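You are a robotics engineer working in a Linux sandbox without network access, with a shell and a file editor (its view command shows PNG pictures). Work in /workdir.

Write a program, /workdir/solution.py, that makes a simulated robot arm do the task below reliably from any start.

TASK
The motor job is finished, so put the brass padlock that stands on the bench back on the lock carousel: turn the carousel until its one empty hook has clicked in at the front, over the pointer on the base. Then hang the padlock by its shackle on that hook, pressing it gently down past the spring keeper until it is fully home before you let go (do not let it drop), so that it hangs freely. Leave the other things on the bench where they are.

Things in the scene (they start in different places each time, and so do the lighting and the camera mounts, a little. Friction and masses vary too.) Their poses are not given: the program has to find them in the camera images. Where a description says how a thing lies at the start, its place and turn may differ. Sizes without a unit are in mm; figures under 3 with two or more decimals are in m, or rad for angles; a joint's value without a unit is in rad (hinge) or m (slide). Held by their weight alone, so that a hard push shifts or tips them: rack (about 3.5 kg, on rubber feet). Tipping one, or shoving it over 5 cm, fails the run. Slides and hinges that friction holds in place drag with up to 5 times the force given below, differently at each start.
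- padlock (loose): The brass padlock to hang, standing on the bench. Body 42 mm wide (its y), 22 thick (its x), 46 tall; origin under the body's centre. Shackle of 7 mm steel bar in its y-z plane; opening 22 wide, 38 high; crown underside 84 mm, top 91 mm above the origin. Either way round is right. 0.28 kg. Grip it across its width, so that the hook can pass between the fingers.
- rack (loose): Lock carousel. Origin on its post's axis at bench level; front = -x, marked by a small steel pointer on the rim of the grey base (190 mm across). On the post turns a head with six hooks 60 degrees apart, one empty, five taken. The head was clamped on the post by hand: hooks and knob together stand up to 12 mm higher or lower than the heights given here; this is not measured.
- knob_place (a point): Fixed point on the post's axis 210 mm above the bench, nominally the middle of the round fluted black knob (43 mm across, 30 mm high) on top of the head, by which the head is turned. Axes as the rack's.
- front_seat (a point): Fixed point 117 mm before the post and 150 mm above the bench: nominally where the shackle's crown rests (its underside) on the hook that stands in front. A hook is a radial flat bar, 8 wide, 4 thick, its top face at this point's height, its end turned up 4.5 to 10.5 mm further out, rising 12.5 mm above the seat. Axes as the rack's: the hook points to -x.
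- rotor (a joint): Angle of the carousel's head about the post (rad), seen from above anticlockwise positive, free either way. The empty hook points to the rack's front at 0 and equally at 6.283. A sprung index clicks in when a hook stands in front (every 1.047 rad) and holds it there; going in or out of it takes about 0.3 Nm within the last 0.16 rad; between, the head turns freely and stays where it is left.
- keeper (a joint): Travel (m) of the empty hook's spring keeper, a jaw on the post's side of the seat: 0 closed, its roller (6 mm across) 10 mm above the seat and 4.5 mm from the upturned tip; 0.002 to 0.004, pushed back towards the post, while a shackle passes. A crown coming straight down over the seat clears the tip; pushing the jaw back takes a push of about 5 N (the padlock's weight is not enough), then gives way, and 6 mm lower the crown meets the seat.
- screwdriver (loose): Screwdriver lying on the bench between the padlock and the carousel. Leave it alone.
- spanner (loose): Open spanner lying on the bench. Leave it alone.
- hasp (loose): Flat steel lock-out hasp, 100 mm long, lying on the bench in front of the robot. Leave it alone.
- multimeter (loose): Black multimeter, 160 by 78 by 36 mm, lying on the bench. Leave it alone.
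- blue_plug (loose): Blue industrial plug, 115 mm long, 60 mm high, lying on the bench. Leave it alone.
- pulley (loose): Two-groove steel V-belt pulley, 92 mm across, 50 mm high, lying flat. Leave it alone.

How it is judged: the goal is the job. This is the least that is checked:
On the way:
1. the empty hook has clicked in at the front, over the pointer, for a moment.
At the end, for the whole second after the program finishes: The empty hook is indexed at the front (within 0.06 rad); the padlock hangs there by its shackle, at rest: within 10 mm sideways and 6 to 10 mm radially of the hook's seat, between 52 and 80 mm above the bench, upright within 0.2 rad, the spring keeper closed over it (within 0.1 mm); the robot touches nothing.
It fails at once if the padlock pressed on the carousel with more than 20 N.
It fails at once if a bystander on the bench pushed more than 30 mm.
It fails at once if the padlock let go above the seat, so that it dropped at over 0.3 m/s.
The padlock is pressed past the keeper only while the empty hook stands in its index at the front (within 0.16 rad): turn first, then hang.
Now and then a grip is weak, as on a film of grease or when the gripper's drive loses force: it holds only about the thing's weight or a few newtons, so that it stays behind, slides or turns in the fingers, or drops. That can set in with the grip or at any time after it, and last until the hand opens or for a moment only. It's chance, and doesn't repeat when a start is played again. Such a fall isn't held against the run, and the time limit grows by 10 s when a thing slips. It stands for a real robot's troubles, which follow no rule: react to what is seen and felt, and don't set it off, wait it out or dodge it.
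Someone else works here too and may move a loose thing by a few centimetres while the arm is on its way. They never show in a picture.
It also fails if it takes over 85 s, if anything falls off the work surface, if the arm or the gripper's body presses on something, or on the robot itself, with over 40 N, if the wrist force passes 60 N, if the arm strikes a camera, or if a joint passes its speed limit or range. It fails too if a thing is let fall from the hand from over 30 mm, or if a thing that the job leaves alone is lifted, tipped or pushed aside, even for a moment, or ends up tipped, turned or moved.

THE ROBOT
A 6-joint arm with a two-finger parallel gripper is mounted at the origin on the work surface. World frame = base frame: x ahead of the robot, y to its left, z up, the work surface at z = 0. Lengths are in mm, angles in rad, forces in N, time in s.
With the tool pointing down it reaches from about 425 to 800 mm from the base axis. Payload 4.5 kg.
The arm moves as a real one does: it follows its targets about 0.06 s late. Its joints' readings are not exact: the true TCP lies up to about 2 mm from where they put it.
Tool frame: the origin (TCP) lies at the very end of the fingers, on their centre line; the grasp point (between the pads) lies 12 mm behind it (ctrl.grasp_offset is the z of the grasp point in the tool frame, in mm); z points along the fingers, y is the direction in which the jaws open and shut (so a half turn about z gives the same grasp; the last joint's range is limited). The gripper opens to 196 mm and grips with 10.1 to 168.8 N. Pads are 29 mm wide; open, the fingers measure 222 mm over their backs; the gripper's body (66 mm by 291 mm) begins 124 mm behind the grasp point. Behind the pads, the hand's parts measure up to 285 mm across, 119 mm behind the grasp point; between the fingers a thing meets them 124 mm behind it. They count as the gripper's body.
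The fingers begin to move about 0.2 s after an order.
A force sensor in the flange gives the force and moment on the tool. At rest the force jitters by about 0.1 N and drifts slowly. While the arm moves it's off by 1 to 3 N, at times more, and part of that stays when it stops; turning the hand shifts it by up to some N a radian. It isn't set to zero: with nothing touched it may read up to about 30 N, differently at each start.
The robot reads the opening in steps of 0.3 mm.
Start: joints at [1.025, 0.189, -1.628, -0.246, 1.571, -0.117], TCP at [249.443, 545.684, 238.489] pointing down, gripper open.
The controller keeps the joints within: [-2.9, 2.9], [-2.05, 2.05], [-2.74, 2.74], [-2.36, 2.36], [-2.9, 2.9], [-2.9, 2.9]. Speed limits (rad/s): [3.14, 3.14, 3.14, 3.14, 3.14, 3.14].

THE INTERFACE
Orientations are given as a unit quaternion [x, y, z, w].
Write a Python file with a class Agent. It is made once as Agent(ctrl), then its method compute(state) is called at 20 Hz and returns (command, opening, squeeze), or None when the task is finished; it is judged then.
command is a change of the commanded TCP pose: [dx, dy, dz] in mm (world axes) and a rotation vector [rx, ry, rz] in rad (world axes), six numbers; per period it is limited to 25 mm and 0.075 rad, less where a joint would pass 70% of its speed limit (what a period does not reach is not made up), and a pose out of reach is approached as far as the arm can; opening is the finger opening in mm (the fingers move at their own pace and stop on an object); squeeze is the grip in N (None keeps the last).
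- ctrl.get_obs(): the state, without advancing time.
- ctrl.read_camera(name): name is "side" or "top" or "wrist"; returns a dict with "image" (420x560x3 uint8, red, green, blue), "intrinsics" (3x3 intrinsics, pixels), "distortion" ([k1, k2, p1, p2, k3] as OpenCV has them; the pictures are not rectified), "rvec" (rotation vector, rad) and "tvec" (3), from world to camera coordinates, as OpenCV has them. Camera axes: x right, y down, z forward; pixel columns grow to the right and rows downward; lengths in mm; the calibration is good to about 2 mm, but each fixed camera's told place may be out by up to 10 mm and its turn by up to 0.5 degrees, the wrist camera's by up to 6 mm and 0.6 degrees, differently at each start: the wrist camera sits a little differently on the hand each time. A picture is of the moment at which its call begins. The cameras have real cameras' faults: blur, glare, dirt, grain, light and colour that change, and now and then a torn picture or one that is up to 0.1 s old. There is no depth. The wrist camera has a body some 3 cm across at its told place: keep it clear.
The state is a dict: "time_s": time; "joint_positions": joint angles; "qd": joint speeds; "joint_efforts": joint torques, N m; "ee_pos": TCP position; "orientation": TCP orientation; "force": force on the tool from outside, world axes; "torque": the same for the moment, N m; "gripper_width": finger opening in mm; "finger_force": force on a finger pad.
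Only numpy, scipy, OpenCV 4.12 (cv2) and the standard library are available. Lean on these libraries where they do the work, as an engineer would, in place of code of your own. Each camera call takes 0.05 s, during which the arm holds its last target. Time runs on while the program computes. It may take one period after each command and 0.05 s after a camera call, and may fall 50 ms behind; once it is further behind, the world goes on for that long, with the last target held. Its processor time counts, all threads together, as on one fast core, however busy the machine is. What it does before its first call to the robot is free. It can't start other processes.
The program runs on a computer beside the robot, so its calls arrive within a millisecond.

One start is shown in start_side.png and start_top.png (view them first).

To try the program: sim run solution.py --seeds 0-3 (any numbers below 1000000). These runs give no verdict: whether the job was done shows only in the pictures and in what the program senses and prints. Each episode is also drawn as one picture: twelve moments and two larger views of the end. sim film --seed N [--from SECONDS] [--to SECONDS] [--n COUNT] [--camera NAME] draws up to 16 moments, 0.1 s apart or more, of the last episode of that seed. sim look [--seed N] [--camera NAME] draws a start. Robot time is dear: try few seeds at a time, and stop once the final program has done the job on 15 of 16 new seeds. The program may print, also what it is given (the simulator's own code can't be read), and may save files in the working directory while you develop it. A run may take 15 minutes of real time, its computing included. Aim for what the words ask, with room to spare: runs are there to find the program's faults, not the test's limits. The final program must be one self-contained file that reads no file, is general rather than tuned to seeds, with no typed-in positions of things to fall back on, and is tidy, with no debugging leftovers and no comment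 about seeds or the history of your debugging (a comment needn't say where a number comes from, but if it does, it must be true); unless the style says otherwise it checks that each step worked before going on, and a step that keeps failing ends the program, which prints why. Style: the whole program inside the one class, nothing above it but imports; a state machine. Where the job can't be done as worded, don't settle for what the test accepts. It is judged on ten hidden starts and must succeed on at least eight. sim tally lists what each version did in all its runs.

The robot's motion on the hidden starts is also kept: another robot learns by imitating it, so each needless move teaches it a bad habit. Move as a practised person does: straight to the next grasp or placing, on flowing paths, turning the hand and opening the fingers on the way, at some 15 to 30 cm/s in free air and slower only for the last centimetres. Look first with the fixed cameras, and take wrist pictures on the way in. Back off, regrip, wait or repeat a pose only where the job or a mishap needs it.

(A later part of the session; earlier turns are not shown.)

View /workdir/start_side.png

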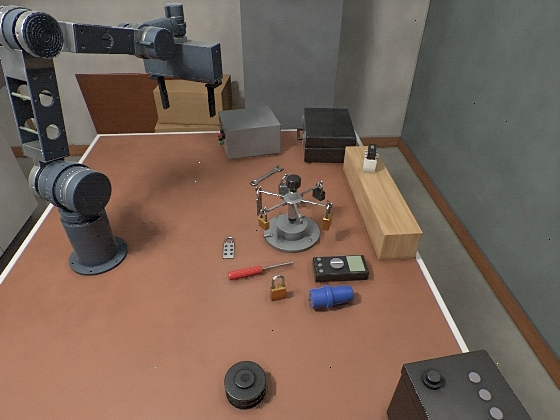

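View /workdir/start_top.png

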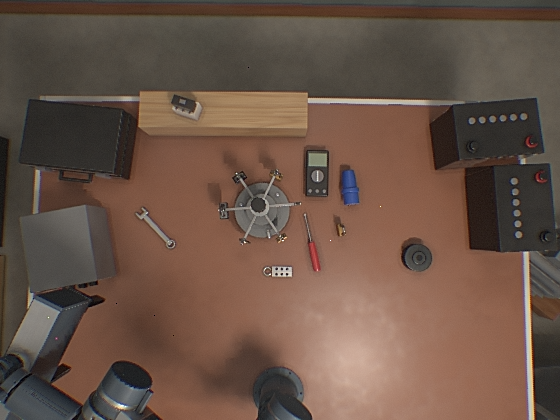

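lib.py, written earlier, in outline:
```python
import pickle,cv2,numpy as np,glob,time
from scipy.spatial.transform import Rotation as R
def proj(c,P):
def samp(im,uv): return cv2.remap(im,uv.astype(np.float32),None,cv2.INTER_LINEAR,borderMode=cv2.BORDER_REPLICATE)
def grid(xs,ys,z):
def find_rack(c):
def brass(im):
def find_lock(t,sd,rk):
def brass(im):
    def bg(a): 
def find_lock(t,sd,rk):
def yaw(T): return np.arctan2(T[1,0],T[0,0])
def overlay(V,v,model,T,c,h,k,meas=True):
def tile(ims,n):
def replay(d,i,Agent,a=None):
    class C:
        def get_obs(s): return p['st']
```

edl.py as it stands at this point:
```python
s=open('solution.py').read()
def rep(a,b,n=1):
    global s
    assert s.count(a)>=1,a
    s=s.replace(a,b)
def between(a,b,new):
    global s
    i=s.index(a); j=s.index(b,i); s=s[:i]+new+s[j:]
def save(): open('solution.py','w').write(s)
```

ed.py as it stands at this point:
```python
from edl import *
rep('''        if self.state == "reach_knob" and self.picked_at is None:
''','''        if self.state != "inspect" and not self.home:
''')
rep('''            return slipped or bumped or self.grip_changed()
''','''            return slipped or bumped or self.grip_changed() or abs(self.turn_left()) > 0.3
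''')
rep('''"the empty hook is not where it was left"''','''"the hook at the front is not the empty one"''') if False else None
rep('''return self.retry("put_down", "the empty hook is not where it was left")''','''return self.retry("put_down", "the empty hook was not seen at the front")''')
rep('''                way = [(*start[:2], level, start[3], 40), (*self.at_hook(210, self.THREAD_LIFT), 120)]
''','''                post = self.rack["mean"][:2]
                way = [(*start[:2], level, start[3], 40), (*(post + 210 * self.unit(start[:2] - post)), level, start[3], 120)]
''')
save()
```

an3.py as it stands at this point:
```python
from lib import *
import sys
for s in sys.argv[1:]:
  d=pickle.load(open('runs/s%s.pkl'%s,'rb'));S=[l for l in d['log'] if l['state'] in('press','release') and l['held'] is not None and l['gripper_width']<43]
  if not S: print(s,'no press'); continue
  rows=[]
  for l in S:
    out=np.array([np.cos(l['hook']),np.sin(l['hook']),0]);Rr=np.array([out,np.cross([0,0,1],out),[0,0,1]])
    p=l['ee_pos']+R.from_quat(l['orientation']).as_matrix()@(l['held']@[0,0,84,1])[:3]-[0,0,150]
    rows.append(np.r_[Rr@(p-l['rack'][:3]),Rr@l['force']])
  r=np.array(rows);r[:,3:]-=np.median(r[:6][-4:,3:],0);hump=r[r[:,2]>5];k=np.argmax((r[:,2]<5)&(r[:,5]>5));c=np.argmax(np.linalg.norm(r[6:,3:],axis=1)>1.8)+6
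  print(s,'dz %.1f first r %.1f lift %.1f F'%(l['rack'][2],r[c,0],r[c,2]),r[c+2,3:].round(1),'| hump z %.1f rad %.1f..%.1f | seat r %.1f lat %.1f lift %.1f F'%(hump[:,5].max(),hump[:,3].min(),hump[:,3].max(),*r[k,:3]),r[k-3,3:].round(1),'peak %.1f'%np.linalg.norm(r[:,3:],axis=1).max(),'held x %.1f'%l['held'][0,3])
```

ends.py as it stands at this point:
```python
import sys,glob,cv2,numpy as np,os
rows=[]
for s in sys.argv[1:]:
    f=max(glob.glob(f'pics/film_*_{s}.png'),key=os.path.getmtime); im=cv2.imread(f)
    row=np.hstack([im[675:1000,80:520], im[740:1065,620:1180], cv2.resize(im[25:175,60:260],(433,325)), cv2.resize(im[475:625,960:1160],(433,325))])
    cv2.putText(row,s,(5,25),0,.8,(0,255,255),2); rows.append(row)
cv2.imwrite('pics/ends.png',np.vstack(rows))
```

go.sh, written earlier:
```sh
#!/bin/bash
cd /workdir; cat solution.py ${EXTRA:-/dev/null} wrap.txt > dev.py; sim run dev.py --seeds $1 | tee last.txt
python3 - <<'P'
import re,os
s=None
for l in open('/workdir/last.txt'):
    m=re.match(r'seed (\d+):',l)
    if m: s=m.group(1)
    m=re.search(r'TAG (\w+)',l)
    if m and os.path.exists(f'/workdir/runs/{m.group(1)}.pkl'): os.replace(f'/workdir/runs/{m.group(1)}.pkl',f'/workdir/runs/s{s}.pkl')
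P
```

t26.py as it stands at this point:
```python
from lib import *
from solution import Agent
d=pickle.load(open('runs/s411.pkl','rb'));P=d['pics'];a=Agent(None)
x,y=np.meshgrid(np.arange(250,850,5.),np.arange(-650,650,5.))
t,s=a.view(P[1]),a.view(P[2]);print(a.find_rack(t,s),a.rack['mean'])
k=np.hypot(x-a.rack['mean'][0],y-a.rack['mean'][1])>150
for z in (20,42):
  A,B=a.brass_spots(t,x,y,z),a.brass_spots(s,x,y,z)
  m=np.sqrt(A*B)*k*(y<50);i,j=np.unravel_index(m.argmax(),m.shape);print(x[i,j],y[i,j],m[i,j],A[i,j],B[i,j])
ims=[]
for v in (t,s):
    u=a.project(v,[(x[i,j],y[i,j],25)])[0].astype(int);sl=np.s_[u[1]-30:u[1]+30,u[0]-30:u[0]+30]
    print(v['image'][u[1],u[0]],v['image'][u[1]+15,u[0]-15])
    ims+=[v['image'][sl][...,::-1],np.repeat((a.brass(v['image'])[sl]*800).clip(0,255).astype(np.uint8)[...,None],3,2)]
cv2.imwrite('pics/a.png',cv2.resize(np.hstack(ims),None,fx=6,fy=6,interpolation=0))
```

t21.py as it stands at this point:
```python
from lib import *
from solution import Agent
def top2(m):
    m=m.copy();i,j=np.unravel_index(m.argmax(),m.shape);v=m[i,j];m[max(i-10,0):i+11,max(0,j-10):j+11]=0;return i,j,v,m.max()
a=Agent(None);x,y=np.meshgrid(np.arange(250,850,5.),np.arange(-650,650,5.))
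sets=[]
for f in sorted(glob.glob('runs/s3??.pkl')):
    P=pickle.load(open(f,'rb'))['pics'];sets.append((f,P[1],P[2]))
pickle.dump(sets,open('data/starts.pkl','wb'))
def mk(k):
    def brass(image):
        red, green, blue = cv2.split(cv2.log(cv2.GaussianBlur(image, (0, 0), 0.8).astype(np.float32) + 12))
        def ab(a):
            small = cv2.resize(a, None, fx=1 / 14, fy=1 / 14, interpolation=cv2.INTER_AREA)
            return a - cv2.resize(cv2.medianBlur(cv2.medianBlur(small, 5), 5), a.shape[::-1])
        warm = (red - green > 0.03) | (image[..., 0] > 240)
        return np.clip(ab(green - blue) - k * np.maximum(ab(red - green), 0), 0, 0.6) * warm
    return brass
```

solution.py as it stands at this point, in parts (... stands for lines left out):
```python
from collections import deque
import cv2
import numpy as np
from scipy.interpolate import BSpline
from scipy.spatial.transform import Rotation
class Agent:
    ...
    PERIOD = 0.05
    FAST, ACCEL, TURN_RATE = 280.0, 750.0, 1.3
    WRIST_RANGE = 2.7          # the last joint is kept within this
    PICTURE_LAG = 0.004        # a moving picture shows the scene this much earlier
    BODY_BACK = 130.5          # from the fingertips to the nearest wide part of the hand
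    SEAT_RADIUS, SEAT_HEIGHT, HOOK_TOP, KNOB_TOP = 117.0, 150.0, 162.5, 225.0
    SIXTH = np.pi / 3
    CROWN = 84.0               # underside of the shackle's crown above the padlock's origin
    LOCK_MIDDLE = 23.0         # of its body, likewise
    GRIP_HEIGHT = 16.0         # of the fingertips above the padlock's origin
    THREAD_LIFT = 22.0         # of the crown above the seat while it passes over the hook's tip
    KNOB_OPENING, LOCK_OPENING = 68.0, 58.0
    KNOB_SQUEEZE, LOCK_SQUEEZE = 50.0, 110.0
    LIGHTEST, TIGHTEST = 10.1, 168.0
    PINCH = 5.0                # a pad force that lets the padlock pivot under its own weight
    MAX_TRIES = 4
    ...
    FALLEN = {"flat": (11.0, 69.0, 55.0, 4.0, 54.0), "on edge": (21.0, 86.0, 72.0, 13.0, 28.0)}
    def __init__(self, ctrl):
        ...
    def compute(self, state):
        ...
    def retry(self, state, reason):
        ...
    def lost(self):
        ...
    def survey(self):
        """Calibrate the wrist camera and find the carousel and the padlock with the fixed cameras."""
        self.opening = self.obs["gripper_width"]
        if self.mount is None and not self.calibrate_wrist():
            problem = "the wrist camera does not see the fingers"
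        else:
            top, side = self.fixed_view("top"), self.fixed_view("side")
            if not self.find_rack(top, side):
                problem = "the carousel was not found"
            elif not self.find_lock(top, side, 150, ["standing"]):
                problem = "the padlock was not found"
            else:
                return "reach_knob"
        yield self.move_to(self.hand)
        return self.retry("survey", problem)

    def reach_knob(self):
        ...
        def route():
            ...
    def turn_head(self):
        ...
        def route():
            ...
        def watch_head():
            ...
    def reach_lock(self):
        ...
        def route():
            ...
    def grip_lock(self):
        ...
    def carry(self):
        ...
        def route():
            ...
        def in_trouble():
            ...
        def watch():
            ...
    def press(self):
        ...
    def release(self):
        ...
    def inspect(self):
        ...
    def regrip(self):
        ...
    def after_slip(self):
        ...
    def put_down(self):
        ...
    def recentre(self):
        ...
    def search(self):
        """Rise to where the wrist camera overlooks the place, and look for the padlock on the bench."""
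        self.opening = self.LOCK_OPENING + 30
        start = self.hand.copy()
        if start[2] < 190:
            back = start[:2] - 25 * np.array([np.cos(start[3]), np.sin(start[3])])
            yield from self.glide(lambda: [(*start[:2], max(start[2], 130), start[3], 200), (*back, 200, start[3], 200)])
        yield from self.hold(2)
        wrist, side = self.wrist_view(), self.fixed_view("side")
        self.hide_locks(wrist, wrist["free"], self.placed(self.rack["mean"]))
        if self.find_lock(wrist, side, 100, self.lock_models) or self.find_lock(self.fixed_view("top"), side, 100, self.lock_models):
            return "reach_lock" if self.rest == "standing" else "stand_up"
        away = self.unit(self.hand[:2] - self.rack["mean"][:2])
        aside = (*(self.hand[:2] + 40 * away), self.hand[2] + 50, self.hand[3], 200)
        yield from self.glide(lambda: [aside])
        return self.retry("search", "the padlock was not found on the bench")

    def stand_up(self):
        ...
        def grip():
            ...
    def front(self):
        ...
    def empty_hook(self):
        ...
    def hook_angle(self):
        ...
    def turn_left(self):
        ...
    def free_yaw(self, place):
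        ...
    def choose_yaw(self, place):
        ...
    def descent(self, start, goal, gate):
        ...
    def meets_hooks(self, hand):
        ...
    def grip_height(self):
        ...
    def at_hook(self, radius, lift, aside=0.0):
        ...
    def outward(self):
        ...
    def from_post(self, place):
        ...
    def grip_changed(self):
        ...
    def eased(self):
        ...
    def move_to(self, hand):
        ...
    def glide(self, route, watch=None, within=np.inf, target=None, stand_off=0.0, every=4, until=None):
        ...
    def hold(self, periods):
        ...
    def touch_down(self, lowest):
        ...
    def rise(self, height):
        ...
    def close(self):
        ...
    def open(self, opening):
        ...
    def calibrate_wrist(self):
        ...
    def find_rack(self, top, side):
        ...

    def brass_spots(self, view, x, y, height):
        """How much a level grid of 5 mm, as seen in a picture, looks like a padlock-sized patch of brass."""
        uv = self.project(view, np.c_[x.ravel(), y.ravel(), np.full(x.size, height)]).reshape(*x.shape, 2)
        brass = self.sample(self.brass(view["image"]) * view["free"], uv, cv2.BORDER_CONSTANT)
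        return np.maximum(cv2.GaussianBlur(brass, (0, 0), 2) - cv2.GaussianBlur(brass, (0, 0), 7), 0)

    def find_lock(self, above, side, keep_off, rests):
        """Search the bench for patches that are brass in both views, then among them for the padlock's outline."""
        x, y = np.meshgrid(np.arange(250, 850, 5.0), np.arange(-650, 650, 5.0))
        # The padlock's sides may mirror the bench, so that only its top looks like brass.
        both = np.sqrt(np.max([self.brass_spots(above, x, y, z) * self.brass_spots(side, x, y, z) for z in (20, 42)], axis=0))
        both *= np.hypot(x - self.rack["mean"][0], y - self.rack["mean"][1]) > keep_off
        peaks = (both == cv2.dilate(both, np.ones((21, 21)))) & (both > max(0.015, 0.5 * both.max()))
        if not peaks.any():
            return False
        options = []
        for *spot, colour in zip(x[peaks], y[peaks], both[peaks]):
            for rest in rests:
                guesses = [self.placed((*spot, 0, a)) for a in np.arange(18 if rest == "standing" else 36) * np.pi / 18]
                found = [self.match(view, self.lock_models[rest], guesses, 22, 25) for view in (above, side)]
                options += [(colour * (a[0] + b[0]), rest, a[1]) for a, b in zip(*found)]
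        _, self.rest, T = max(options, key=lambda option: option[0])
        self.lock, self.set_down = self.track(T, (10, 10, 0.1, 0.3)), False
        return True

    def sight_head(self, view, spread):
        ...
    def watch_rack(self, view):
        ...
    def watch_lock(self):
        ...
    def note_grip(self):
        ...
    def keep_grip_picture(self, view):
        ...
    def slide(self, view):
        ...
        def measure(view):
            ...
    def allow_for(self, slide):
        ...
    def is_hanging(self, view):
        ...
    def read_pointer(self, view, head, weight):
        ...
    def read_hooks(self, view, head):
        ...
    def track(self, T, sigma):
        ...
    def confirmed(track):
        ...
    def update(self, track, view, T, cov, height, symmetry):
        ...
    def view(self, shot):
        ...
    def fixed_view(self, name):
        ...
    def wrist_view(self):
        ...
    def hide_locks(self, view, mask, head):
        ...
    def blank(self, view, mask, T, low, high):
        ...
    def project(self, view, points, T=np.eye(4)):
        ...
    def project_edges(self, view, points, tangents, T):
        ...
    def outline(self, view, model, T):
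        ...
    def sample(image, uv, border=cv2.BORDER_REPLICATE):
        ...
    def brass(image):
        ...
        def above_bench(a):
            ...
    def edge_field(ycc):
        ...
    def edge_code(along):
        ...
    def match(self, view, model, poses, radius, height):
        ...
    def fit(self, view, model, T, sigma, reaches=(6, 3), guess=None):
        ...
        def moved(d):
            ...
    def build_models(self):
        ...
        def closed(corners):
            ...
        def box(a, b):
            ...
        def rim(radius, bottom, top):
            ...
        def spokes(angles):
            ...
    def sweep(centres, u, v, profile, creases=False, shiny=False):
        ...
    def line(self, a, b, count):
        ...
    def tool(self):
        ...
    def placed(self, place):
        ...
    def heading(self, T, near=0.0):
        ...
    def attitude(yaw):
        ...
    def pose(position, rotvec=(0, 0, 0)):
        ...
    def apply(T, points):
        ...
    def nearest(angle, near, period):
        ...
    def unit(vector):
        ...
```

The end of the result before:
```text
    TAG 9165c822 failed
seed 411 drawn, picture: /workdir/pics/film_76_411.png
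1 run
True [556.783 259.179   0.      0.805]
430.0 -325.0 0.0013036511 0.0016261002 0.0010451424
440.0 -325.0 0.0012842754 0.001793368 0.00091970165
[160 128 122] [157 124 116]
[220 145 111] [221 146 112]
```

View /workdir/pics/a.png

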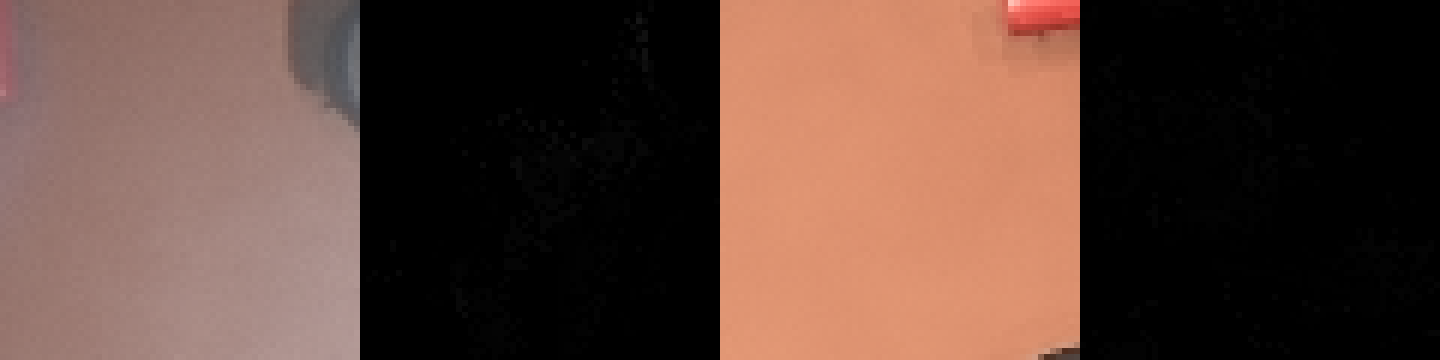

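```bash
cd /workdir && cat > t26.py <<'E'
from lib import *
from solution import Agent
d=pickle.load(open('runs/s411.pkl','rb'));P=d['pics'];a=Agent(None)
t,s=a.view(P[1]),a.view(P[2])
x,y=np.meshgrid(np.arange(250,850,5.),np.arange(-650,650,5.))
m=a.brass_spots(s,x,y,42)*(y<50);i,j=np.unravel_index(m.argmax(),m.shape);print(x[i,j],y[i,j],m[i,j])
ims=[]
for v in (t,s):
    u=a.project(v,[(x[i,j],y[i,j],42)])[0].astype(int);sl=np.s_[u[1]-30:u[1]+30,u[0]-30:u[0]+30]
    print(v['image'][u[1]-4:u[1]+5:2,u[0]-4:u[0]+5:2].reshape(5,-1),v['image'][u[1]+15,u[0]-15])
    ims+=[v['image'][sl][...,::-1],np.repeat((a.brass(v['image'])[sl]*800).clip(0,255).astype(np.uint8)[...,None],3,2)]
cv2.imwrite('pics/a.png',np.vstack([cv2.resize(np.hstack(ims),(1120,280),interpolation=0),np.hstack([t['image'],s['image']])[...,::-1]]))
E
python3 t26.py
```

View /workdir/pics/a.png

```text
510.0 -120.0 0.16533656
[[114  97  97 110  95  93 123 101  98 127 101 102 127 102 102]
 [116  99  99 106  92  90 125 102  98 126 101 102 128 102 102]
 [108  93  93 143 128 125 124 100  97 127 102 103 130 105 105]
 [110  96  96 130 113 109 123  99  97 127 102 103 128 102 103]
 [105  90  92 136 116 113 124 100  99 128 103 103 131 106 106]] [126 101 101]
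[[126  87  52 175 128  78 165 117  66 168 124  76 132 100  66]
 [126  92  38 180 140  71 158 114  46 179 135  71 132  95  47]
 [255 255 200 255 255 197 255 255 187 255 255 182 255 234 165]
 [142  80  32 139  77  28 140  78  30 141  78  29 145  80  31]
 [148  82  40 148  82  39 148  81  40 147  80  38 150  84  41]] [206 133 101]
```

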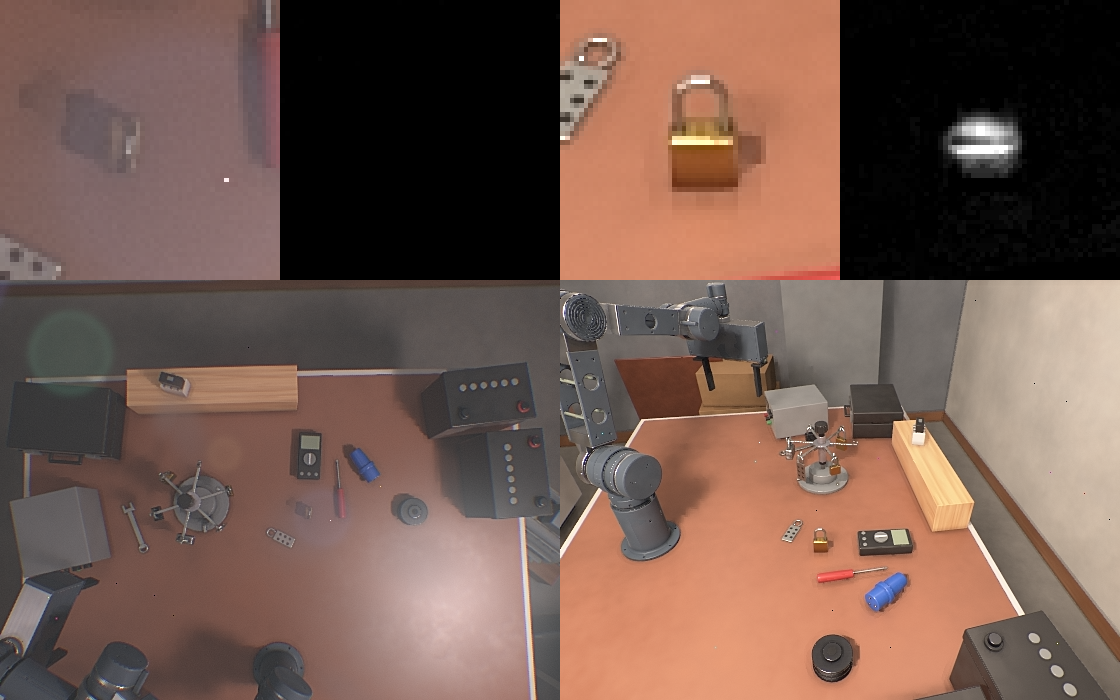

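```bash
cd /workdir && sed -i "s#runs/s3??.pkl#runs/s*.pkl#" t21.py && python3 t21.py && cat > t27.py <<'E'
from lib import *
from solution import Agent
a=Agent(None);x,y=np.meshgrid(np.arange(250,850,5.),np.arange(-650,650,5.))
def cands(t,s,r,eps=.01):
    m=(np.sqrt(np.max([(a.brass_spots(t,x,y,h)+eps)*(a.brass_spots(s,x,y,h)+eps) for h in (20,42)],0))-eps)*(r>150)
    pk=(m==cv2.dilate(m,np.ones((21,21))))&(m>max(.01,.25*m.max()));o=[]
    for X,Y,c in zip(x[pk],y[pk],m[pk]):
        g=[a.placed((X,Y,0,k*np.pi/18)) for k in range(18)]
        F=np.array([[q[0] for q in a.match(w,a.lock_models['standing'],g,22,25)] for w in (t,s)])
        k=F.sum(0).argmax();o.append((X,Y,c,*F[:,k]))
    return np.array(o)
R_=[]
for f,T,S in pickle.load(open('data/starts.pkl','rb')):
    t,s=a.view(T),a.view(S);a.find_rack(t,s);r=np.hypot(x-a.rack['mean'][0],y-a.rack['mean'][1])
    c=cands(t,s,r);tr=(510,-120) if '411' in f else c[(c[:,2]*(c[:,3]+c[:,4])).argmax(),:2];row=[c]
    for k,v in enumerate((T,S)):
        u=a.project((t,s)[k],[(*tr,35)])[0].astype(int);mk=np.zeros((420,560),np.uint8);cv2.circle(mk,tuple(u),18,1,-1)
        w=a.view(dict(v,image=cv2.inpaint(v['image'],mk,3,cv2.INPAINT_TELEA)));row.append(cands(*((w,s) if k==0 else (t,w)),r))
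    R_.append((f,tr,row));o=f[5:-4]+'\t'
    for c in row:
        ok=np.hypot(*(c[:,:2]-tr).T)<35;sc=c[:,2]*(c[:,3]+c[:,4])
        o+=' | n%d '%len(c)+('T %.3f %.2f %.2f'%tuple(c[ok][0,2:]) if ok.any() else 'T ---------------')+(' F %4d,%4d %.3f %.2f %.2f'%tuple(c[~ok][sc[~ok].argmax()]) if (~ok).any() else ' '*28)+('  ' if ok[sc.argmax()] else ' X')
    print(o)
pickle.dump(R_,open('data/cands.pkl','wb'))
E
python3 t27.py
```

```text
s1	 | n2 T 0.097 0.35 0.43 F  695, 370 0.028 0.01 0.31   | n2 T 0.030 0.00 0.43 F  695, 370 0.028 0.01 0.31   | n2 T 0.019 0.35 0.11 F  695, 370 0.028 0.01 0.31  
s10	 | n1 T 0.087 0.33 0.36                               | n2 T 0.025 0.12 0.34 F  450, 245 0.020 0.10 0.20   | n2 T 0.023 0.31 0.16 F  450, 245 0.020 0.10 0.20  
s100	 | n2 T 0.119 0.36 0.40 F  675, 310 0.038 0.02 0.22   | n4 T 0.035 0.03 0.39 F  675, 310 0.038 0.02 0.22   | n6 T 0.020 0.34 0.10 F  675, 310 0.038 0.02 0.22 X
s11	 | n2 T 0.053 0.24 0.42 F  470, 395 0.021 0.02 0.21   | n2 T 0.025 0.03 0.42 F  470, 395 0.021 0.02 0.21   | n2 T 0.012 0.24 0.04 F  470, 395 0.021 0.02 0.21 X
s12	 | n1 T 0.104 0.38 0.48                               | n5 T 0.029 0.08 0.46 F  640, 380 0.014 0.12 0.36   | n5 T 0.024 0.34 0.06 F  640, 380 0.014 0.12 0.36  
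s13	 | n2 T 0.115 0.27 0.49 F  735, 315 0.036 0.01 0.30   | n5 T 0.036 0.00 0.49 F  525, 240 0.028 0.01 0.42   | n5 T 0.022 0.30 0.08 F  525, 240 0.028 0.01 0.42 X
s135	 | n2 T 0.102 0.40 0.48 F  750, 100 0.026 0.01 0.46   | n2 T 0.034 0.07 0.48 F  750, 100 0.026 0.01 0.46   | n2 T 0.022 0.39 0.10 F  750, 100 0.026 0.01 0.46 X
s14	 | n1 T 0.101 0.29 0.38                               | n1 T 0.027 0.04 0.38                               | n1 T 0.023 0.28 0.07                              
s15	 | n2 T 0.101 0.42 0.42 F  360, 645 0.026 0.34 0.32   | n3 T 0.024 0.02 0.42 F  360, 645 0.026 0.34 0.32 X | n3 T 0.023 0.44 0.02 F  360, 645 0.026 0.34 0.32 X
s2	 | n2 T 0.137 0.24 0.43 F  545, 355 0.049 0.02 0.33   | n9 T 0.033 0.06 0.44 F  545, 355 0.049 0.02 0.33 X | n10 T 0.035 0.27 0.10 F  545, 355 0.049 0.02 0.33 X
s210	 | n2 T 0.060 0.25 0.48 F  560, 340 0.024 0.11 0.16   | n2 T 0.034 0.05 0.48 F  560, 340 0.024 0.11 0.16   | n2 T 0.017 0.21 0.07 F  560, 340 0.024 0.11 0.16 X
s3	 | n2 T 0.111 0.30 0.42 F  665, 335 0.033 0.01 0.33   | n3 T 0.030 0.01 0.43 F  365, 630 0.025 0.38 0.26 X | n3 T 0.021 0.29 0.08 F  365, 630 0.025 0.38 0.26 X
s300	 | n3 T 0.096 0.34 0.47 F  430, 380 0.029 0.18 0.22   | n3 T 0.030 0.01 0.47 F  430, 380 0.029 0.18 0.22   | n3 T 0.018 0.35 0.11 F  430, 380 0.029 0.18 0.22 X
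s301	 | n2 T 0.081 0.33 0.49 F  465, 275 0.059 0.03 0.23   | n3 T 0.026 0.06 0.43 F  465, 275 0.059 0.03 0.23 X | n3 T 0.020 0.35 0.02 F  465, 275 0.059 0.03 0.23 X
s302	 | n1 T 0.115 0.29 0.41                               | n4 T 0.029 0.05 0.41 F  795, 220 0.016 0.09 0.38   | n4 T 0.026 0.26 0.14 F  795, 220 0.016 0.09 0.38  
s303	 | n1 T 0.110 0.41 0.43                               | n2 T 0.034 0.01 0.44 F  545, 215 0.022 0.15 0.26   | n2 T 0.023 0.40 0.13 F  545, 215 0.022 0.15 0.26  
s304	 | n1 T 0.126 0.30 0.45                               | n3 T 0.031 0.08 0.43 F  425, 430 0.026 0.03 0.27   | n3 T 0.026 0.32 0.09 F  425, 430 0.026 0.03 0.27  
s305	 | n1 T 0.123 0.37 0.45                               | n4 T 0.034 0.09 0.46 F  350, 620 0.011 0.27 0.24   | n4 T 0.024 0.37 0.08 F  350, 620 0.011 0.27 0.24  
s306	 | n2 T 0.126 0.36 0.46 F  355, 645 0.032 0.26 0.32   | n15 T 0.040 0.30 0.44 F  355, 645 0.032 0.26 0.32   | n15 T 0.024 0.28 0.18 F  355, 645 0.032 0.26 0.32 X
s307	 | n1 T 0.067 0.34 0.33                               | n2 T 0.017 0.01 0.33 F  845,-630 0.011 0.37 0.03   | n2 T 0.019 0.33 0.07 F  845,-630 0.011 0.37 0.03  
s308	 | n1 T 0.105 0.36 0.46                               | n3 T 0.032 0.01 0.45 F  550, 250 0.022 0.18 0.21   | n3 T 0.020 0.36 0.13 F  550, 250 0.022 0.18 0.21  
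s309	 | n2 T 0.119 0.26 0.44 F  525, 360 0.031 0.13 0.14   | n3 T 0.035 0.01 0.45 F  525, 360 0.031 0.13 0.14   | n3 T 0.026 0.27 0.07 F  525, 360 0.031 0.13 0.14  
s310	 | n2 T 0.121 0.31 0.46 F  695, 320 0.044 0.08 0.32   | n5 T 0.034 0.02 0.45 F  695, 320 0.044 0.08 0.32 X | n5 T 0.021 0.32 0.02 F  695, 320 0.044 0.08 0.32 X
s311	 | n2 T 0.132 0.34 0.46 F  475, 310 0.033 0.06 0.19   | n4 T 0.033 0.06 0.47 F  355, 645 0.014 0.42 0.29   | n4 T 0.028 0.36 0.02 F  355, 645 0.014 0.42 0.29  
s4	 | n2 T 0.131 0.29 0.47 F  710, 265 0.038 0.02 0.27   | n15 T 0.035 0.00 0.47 F  350, 645 0.021 0.39 0.26   | n15 T 0.023 0.30 0.07 F  350, 645 0.021 0.39 0.26 X
s411	 | n3 T 0.032 0.13 0.44 F  350, 645 0.013 0.37 0.25   | n3 T 0.032 0.01 0.44 F  350, 645 0.013 0.37 0.25   | n2 T --------------- F  350, 645 0.013 0.37 0.25 X
s5	 | n1 T 0.105 0.34 0.50                               | n6 T 0.031 0.02 0.50 F  700, 330 0.019 0.00 0.28   | n6 T 0.023 0.36 0.11 F  700, 330 0.019 0.00 0.28  
s6	 | n4 T 0.079 0.34 0.41 F  745, 530 0.023 0.26 0.22   | n12 T 0.023 0.29 0.31 F  745, 530 0.023 0.26 0.22   | n12 T 0.018 0.34 0.10 F  745, 530 0.023 0.26 0.22 X
s7	 | n2 T 0.118 0.31 0.48 F  560, 285 0.030 0.00 0.27   | n4 T 0.034 0.04 0.47 F  785, 300 0.025 0.14 0.24   | n4 T 0.020 0.31 0.06 F  785, 300 0.025 0.14 0.24 X
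s8	 | n2 T 0.111 0.37 0.44 F  705, 370 0.028 0.04 0.20   | n3 T 0.033 0.02 0.44 F  705, 370 0.028 0.04 0.20   | n3 T 0.023 0.37 0.03 F  705, 370 0.028 0.04 0.20  
s9	 | n5 T 0.079 0.30 0.48 F  615, 525 0.044 0.04 0.29   | n7 T 0.037 0.02 0.46 F  615, 525 0.044 0.04 0.29   | n7 T 0.018 0.26 0.12 F  615, 525 0.044 0.04 0.29 X
```

```bash
cd /workdir && sed -i "s/^def cands(t,s,r,eps=.01):/def cands(t,s,r,eps=.01):\n    for w in (t,s): a.hide_locks(w,w['free'],a.placed(a.rack['mean']))/" t27.py && python3 t27.py | cut -c1-190; cat > t28.py <<'E'
from lib import *
R_=pickle.load(open('data/cands.pkl','rb'))
for nm,f in dict(sum=lambda c:c[:,2]*(c[:,3]+c[:,4]),mx=lambda c:c[:,2]*c[:,3:].max(1),mx2=lambda c:c[:,2]*c[:,3:].max(1)**2,sq=lambda c:c[:,2]*(c[:,3:]**2).sum(1)).items():
    o=[]
    for k in range(3):
        rs=[]
        for _,tr,row in R_:
            c=row[k];ok=np.hypot(*(c[:,:2]-tr).T)<35;s=f(c);rs.append(s[ok].max(initial=0)/s[~ok].max(initial=1e-4))
        o+=[(np.array(rs)<1).sum(),min(rs)]
    print(nm,np.array(o))
E
python3 t28.py
```

```text
s1	 | n1 T 0.097 0.35 0.43                               | n1 T 0.030 0.00 0.43                               | n1 T 0.019 0.35 0.11                              
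s10	 | n1 T 0.087 0.33 0.36                               | n1 T 0.025 0.12 0.34                               | n1 T 0.023 0.31 0.16                              
s100	 | n1 T 0.119 0.36 0.40                               | n3 T 0.035 0.03 0.39 F  345, 630 0.013 0.36 0.24   | n6 T 0.020 0.34 0.10 F  345, 630 0.013 0.36 0.24  
s11	 | n1 T 0.053 0.24 0.42                               | n1 T 0.025 0.03 0.42                               | n1 T 0.012 0.24 0.04                              
s12	 | n1 T 0.104 0.38 0.48                               | n4 T 0.029 0.08 0.46 F  715,-605 0.011 0.17 0.23   | n4 T 0.024 0.34 0.06 F  715,-605 0.011 0.17 0.23  
s13	 | n1 T 0.115 0.27 0.49                               | n4 T 0.036 0.00 0.49 F  365, 645 0.011 0.39 0.26   | n4 T 0.022 0.30 0.08 F  365, 645 0.011 0.39 0.26  
s135	 | n1 T 0.102 0.40 0.48                               | n1 T 0.034 0.07 0.48                               | n1 T 0.022 0.39 0.10                              
s14	 | n1 T 0.101 0.29 0.38                               | n1 T 0.027 0.04 0.38                               | n1 T 0.023 0.28 0.07                              
s15	 | n2 T 0.101 0.42 0.42 F  360, 645 0.026 0.34 0.32   | n2 T 0.024 0.02 0.42 F  360, 645 0.026 0.34 0.32 X | n2 T 0.023 0.44 0.02 F  360, 645 0.026 0.34 0.32 X
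s2	 | n1 T 0.137 0.24 0.43                               | n11 T 0.033 0.06 0.44 F  365, 645 0.018 0.44 0.24   | n10 T 0.035 0.27 0.10 F  365, 645 0.018 0.44 0.24  
s210	 | n1 T 0.060 0.25 0.48                               | n1 T 0.034 0.05 0.48                               | n1 T 0.017 0.21 0.07                              
s3	 | n1 T 0.111 0.30 0.42                               | n2 T 0.030 0.01 0.43 F  365, 630 0.025 0.38 0.26 X | n2 T 0.021 0.29 0.08 F  365, 630 0.025 0.38 0.26 X
s300	 | n1 T 0.096 0.34 0.47                               | n1 T 0.030 0.01 0.47                               | n1 T 0.018 0.35 0.11                              
s301	 | n1 T 0.081 0.33 0.49                               | n6 T 0.026 0.06 0.43 F  350, 645 0.011 0.37 0.26   | n6 T 0.020 0.35 0.02 F  350, 645 0.011 0.37 0.26  
s302	 | n1 T 0.115 0.29 0.41                               | n3 T 0.029 0.05 0.41 F  845,-575 0.015 0.17 0.08   | n3 T 0.026 0.26 0.14 F  845,-575 0.015 0.17 0.08  
s303	 | n1 T 0.110 0.41 0.43                               | n1 T 0.034 0.01 0.44                               | n1 T 0.023 0.40 0.13                              
s304	 | n1 T 0.126 0.30 0.45                               | n2 T 0.031 0.08 0.43 F  430, 375 0.014 0.16 0.30   | n2 T 0.026 0.32 0.09 F  430, 375 0.014 0.16 0.30  
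s305	 | n1 T 0.123 0.37 0.45                               | n3 T 0.034 0.09 0.46 F  350, 620 0.011 0.27 0.24   | n3 T 0.024 0.37 0.08 F  350, 620 0.011 0.27 0.24  
s306	 | n2 T 0.126 0.36 0.46 F  355, 645 0.032 0.26 0.32   | n13 T 0.040 0.30 0.44 F  355, 645 0.032 0.26 0.32   | n13 T 0.024 0.28 0.18 F  355, 645 0.032 0.26 0.32 X
s307	 | n1 T 0.067 0.34 0.33                               | n2 T 0.017 0.01 0.33 F  845,-630 0.011 0.37 0.03   | n2 T 0.019 0.33 0.07 F  845,-630 0.011 0.37 0.03  
s308	 | n1 T 0.105 0.36 0.46                               | n2 T 0.032 0.01 0.45 F  715, 645 0.011 0.46 0.25   | n2 T 0.020 0.36 0.13 F  715, 645 0.011 0.46 0.25  
s309	 | n1 T 0.119 0.26 0.44                               | n2 T 0.035 0.01 0.45 F  515, 390 0.011 0.12 0.23   | n2 T 0.026 0.27 0.07 F  515, 390 0.011 0.12 0.23  
s310	 | n1 T 0.121 0.31 0.46                               | n4 T 0.034 0.02 0.45 F  360, 645 0.018 0.32 0.23   | n4 T 0.021 0.32 0.02 F  360, 645 0.018 0.32 0.23 X
s311	 | n1 T 0.132 0.34 0.46                               | n2 T 0.033 0.06 0.47 F  355, 645 0.014 0.42 0.29   | n2 T 0.028 0.36 0.02 F  355, 645 0.014 0.42 0.29  
s4	 | n1 T 0.131 0.29 0.47                               | n13 T 0.035 0.00 0.47 F  350, 645 0.021 0.39 0.26   | n13 T 0.023 0.30 0.07 F  350, 645 0.021 0.39 0.26 X
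s411	 | n2 T 0.032 0.13 0.44 F  350, 645 0.013 0.37 0.25   | n2 T 0.032 0.01 0.44 F  350, 645 0.013 0.37 0.25   | n1 T --------------- F  350, 645 0.013 0.37 0.25 X
s5	 | n1 T 0.105 0.34 0.50                               | n5 T 0.031 0.02 0.50 F  525, 350 0.013 0.18 0.19   | n5 T 0.023 0.36 0.11 F  525, 350 0.013 0.18 0.19  
s6	 | n2 T 0.079 0.34 0.41 F  745, 530 0.023 0.26 0.22   | n10 T 0.023 0.29 0.31 F  745, 530 0.023 0.26 0.22   | n10 T 0.018 0.34 0.10 F  745, 530 0.023 0.26 0.22 X
s7	 | n1 T 0.118 0.31 0.48                               | n2 T 0.034 0.04 0.47 F  350, 645 0.012 0.41 0.29   | n2 T 0.020 0.31 0.06 F  350, 645 0.012 0.41 0.29 X
s8	 | n1 T 0.111 0.37 0.44                               | n2 T 0.033 0.02 0.44 F  845,-650 0.012 0.19 0.00   | n2 T 0.023 0.37 0.03 F  845,-650 0.012 0.19 0.00  
s9	 | n4 T 0.079 0.30 0.48 F  350, 645 0.020 0.25 0.22   | n11 T 0.037 0.02 0.46 F  350, 645 0.020 0.25 0.22   | n12 T 0.018 0.26 0.12 F  350, 645 0.020 0.25 0.22 X
sum [0.    2.234 2.    0.626 9.    0.   ]
mx [0.    2.898 0.    1.155 5.    0.   ]
mx2 [0.    3.444 0.    1.168 7.    0.   ]
sq [ 0.     2.571  1.     0.776 11.     0.   ]
```

```bash
cd /workdir && cat > ed.py <<'E'
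from edl import *
between('''    def find_lock(''','''        self.lock, self.set_down = self.track''','''    def find_lock(self, above, side, keep_off, rests, leniency=0.0):
        """Search the bench for patches of brass, then among them for the padlock's outline.

        With some leniency a patch counts even if glare or dirt hides it in one of the two views.
        """
        views = above, side
        for view in views:
            self.hide_locks(view, view["free"], self.placed(self.rack["mean"]))
        x, y = np.meshgrid(np.arange(250, 850, 5.0), np.arange(-650, 650, 5.0))
        # The padlock's sides may mirror the bench, so that only its top looks like brass.
        spots = np.array([[self.brass_spots(view, x, y, z) for view in views] for z in (20, 42)])
        both = np.sqrt((spots + leniency).prod(axis=1).max(axis=0)) - leniency
        both *= np.hypot(x - self.rack["mean"][0], y - self.rack["mean"][1]) > keep_off
        peaks = (both == cv2.dilate(both, np.ones((21, 21)))) & (both > max(0.015, 0.4 * both.max()))
        if not peaks.any():
            return False
        options = []
        for *spot, colour in zip(x[peaks], y[peaks], both[peaks]):
            poses = []
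            for rest in rests:
                guesses = [self.placed((*spot, 0, a)) for a in np.arange(18 if rest == "standing" else 36) * np.pi / 18]
                found = [self.match(view, self.lock_models[rest], guesses, 22, 25) for view in views]
                poses += [((a[0], b[0]), rest, a[1]) for a, b in zip(*found)]
            scores, rest, T = max(poses, key=lambda pose: sum(pose[0]))
            options.append((colour * max(scores), rest, T))
        _, self.rest, T = max(options, key=lambda option: option[0])
''')
rep('''self.find_lock(top, side, 150, ["standing"])''','''self.find_lock(top, side, 150, ["standing"], 0.01)''')
rep('''        self.hide_locks(wrist, wrist["free"], self.placed(self.rack["mean"]))
''','')
save()
E
python3 ed.py; cat > t29.py <<'E'
from lib import *
from solution import Agent
tr={f:t for f,t,_ in pickle.load(open('data/cands.pkl','rb'))};o=[]
for f,T,S in pickle.load(open('data/starts.pkl','rb')):
    a=Agent(None);t,s=a.view(T),a.view(S);a.find_rack(t,s);r=a.find_lock(t,s,150,['standing'],.01);o.append(np.hypot(*(a.lock['mean'][:2]-tr[f])) if r else -1)
print(np.round(o))
d=pickle.load(open('runs/s13.pkl','rb'));P=d['pics']
for i,p in enumerate(P):
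    if p['state']=='search' and p['name']=='wrist':
        a=replay(d,i,Agent);print(a.find_lock(a.wrist_view(),a.view(P[i+1]),100,a.lock_models),a.rest,a.lock['mean'])
E
python3 t29.py; ./go.sh 411; python3 an3.py 411
```

```text
[ 8.  5.  3. 23. 25. 10. 20.  0.  3. 10. 17.  8.  7. 14.  8.  9.  3.  7.  3.  3.  3.  8.  3.  3.  0. 52.  3.  7.  7. 26.  7.]
True flat [ 494.977 -198.625    0.       1.745]
True standing [ 505.691 -216.881    0.       1.745]
seed 411: ran (18.82 s, 0.28 s of it while the program computed)
  peaks (forces smoothed over 0.04 s; joint_speed as a share of its limit): {'wrist_N': 16.29, 'joint_speed': 0.43}; upsets: ['padlock was moved 29 mm at 8.5 s']
  printed:
    TAG 9165c822 done
seed 411 drawn, picture: /workdir/pics/film_77_411.png
1 run
411 dz 8.8 first r 117.7 lift 11.9 F [3.6 0.5 2.9] | hump z 2.9 rad -0.7..4.4 | seat r 117.6 lat -0.3 lift 0.3 F [0.6 0.8 0.8] peak 10.5 held x 0.4
```

```bash
cd /workdir && cat > ed.py <<'E'
from edl import *
rep('''                poses += [((a[0], b[0]), rest, a[1]) for a, b in zip(*found)]
            scores, rest, T = max(poses, key=lambda pose: sum(pose[0]))
            options.append((colour * max(scores), rest, T))
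''','''                poses += [((a[0], b[0]), rest, (T, a[1], b[1])) for T, a, b in zip(guesses, *found)]
            scores, rest, estimates = max(poses, key=lambda pose: sum(pose[0]))
            options.append((colour * max(scores), rest, np.median(estimates, axis=0)))
''')
save()
E
python3 ed.py; python3 t29.py; python3 - <<'E'
from lib import *
from solution import Agent
for f in sorted(glob.glob('runs/s*.pkl')):
    d=pickle.load(open(f,'rb'));g=[l for l in d['log'] if l['state']=='grip_lock']
    if not g: continue
    a=Agent(None);t,s=a.view(d['pics'][1]),a.view(d['pics'][2]);a.find_rack(t,s);a.find_lock(t,s,150,['standing'],.01);e=a.lock['mean']-g[0]['lock']
    print(f[5:-4],round(np.hypot(*e[:2])),round(a.nearest(e[3],0,np.pi),2),end=' | ')
E
md5sum solution.py; sim run solution.py --seeds 500-503 | grep -v drawn; python3 ends.py 500 501 502 503
```

View /workdir/pics/ends.png

```text
[ 3.  3.  0.  7.  1.  0.  0.  0.  3.  0.  0.  0.  3.  0.  5.  4.  0.  0.  0.  0.  1.  0.  0.  0.  0. 25.  3.  2.  0.  0.  7.]
True flat [ 494.977 -198.676    0.       1.745]
True standing [ 505.    -219.259    0.       1.745]
s1 8 -0.01 | s10 9 0.06 | s100 13 0.07 | s11 1 -0.01 | s12 9 0.07 | s13 37 0.11 | s135 6 -0.04 | s14 11 -0.21 | s15 2 0.01 | s2 12 -0.03 | s210 23 -0.07 | s3 33 0.0 | s311 8 -0.1 | s4 9 -0.04 | s411 30 -0.04 | s5 2 0.02 | s6 3 -0.0 | s7 4 -0.07 | s8 14 -0.08 | s9 30 0.03 | 75105d068280e215e1251d49f988e5d3  solution.py
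seed 500: ran (19.72 s, 0.23 s of it while the program computed)
  peaks (forces smoothed over 0.04 s; joint_speed as a share of its limit): {'wrist_N': 11.18, 'joint_speed': 0.43}; upsets: ['padlock was moved 22 mm at 9.4 s']
seed 501: ran (16.97 s, 0.23 s of it while the program computed)
  peaks (forces smoothed over 0.04 s; joint_speed as a share of its limit): {'wrist_N': 10.77, 'joint_speed': 0.45}
seed 502: ran (17.65 s, 0.2 s of it while the program computed)
  peaks (forces smoothed over 0.04 s; joint_speed as a share of its limit): {'wrist_N': 7.08, 'joint_speed': 0.42}; upsets: ['padlock was moved 20 mm at 7.3 s']
seed 503: ran (17.28 s, 0.23 s of it while the program computed)
  peaks (forces smoothed over 0.04 s; joint_speed as a share of its limit): {'wrist_N': 8.05, 'joint_speed': 0.42}
4 run
```

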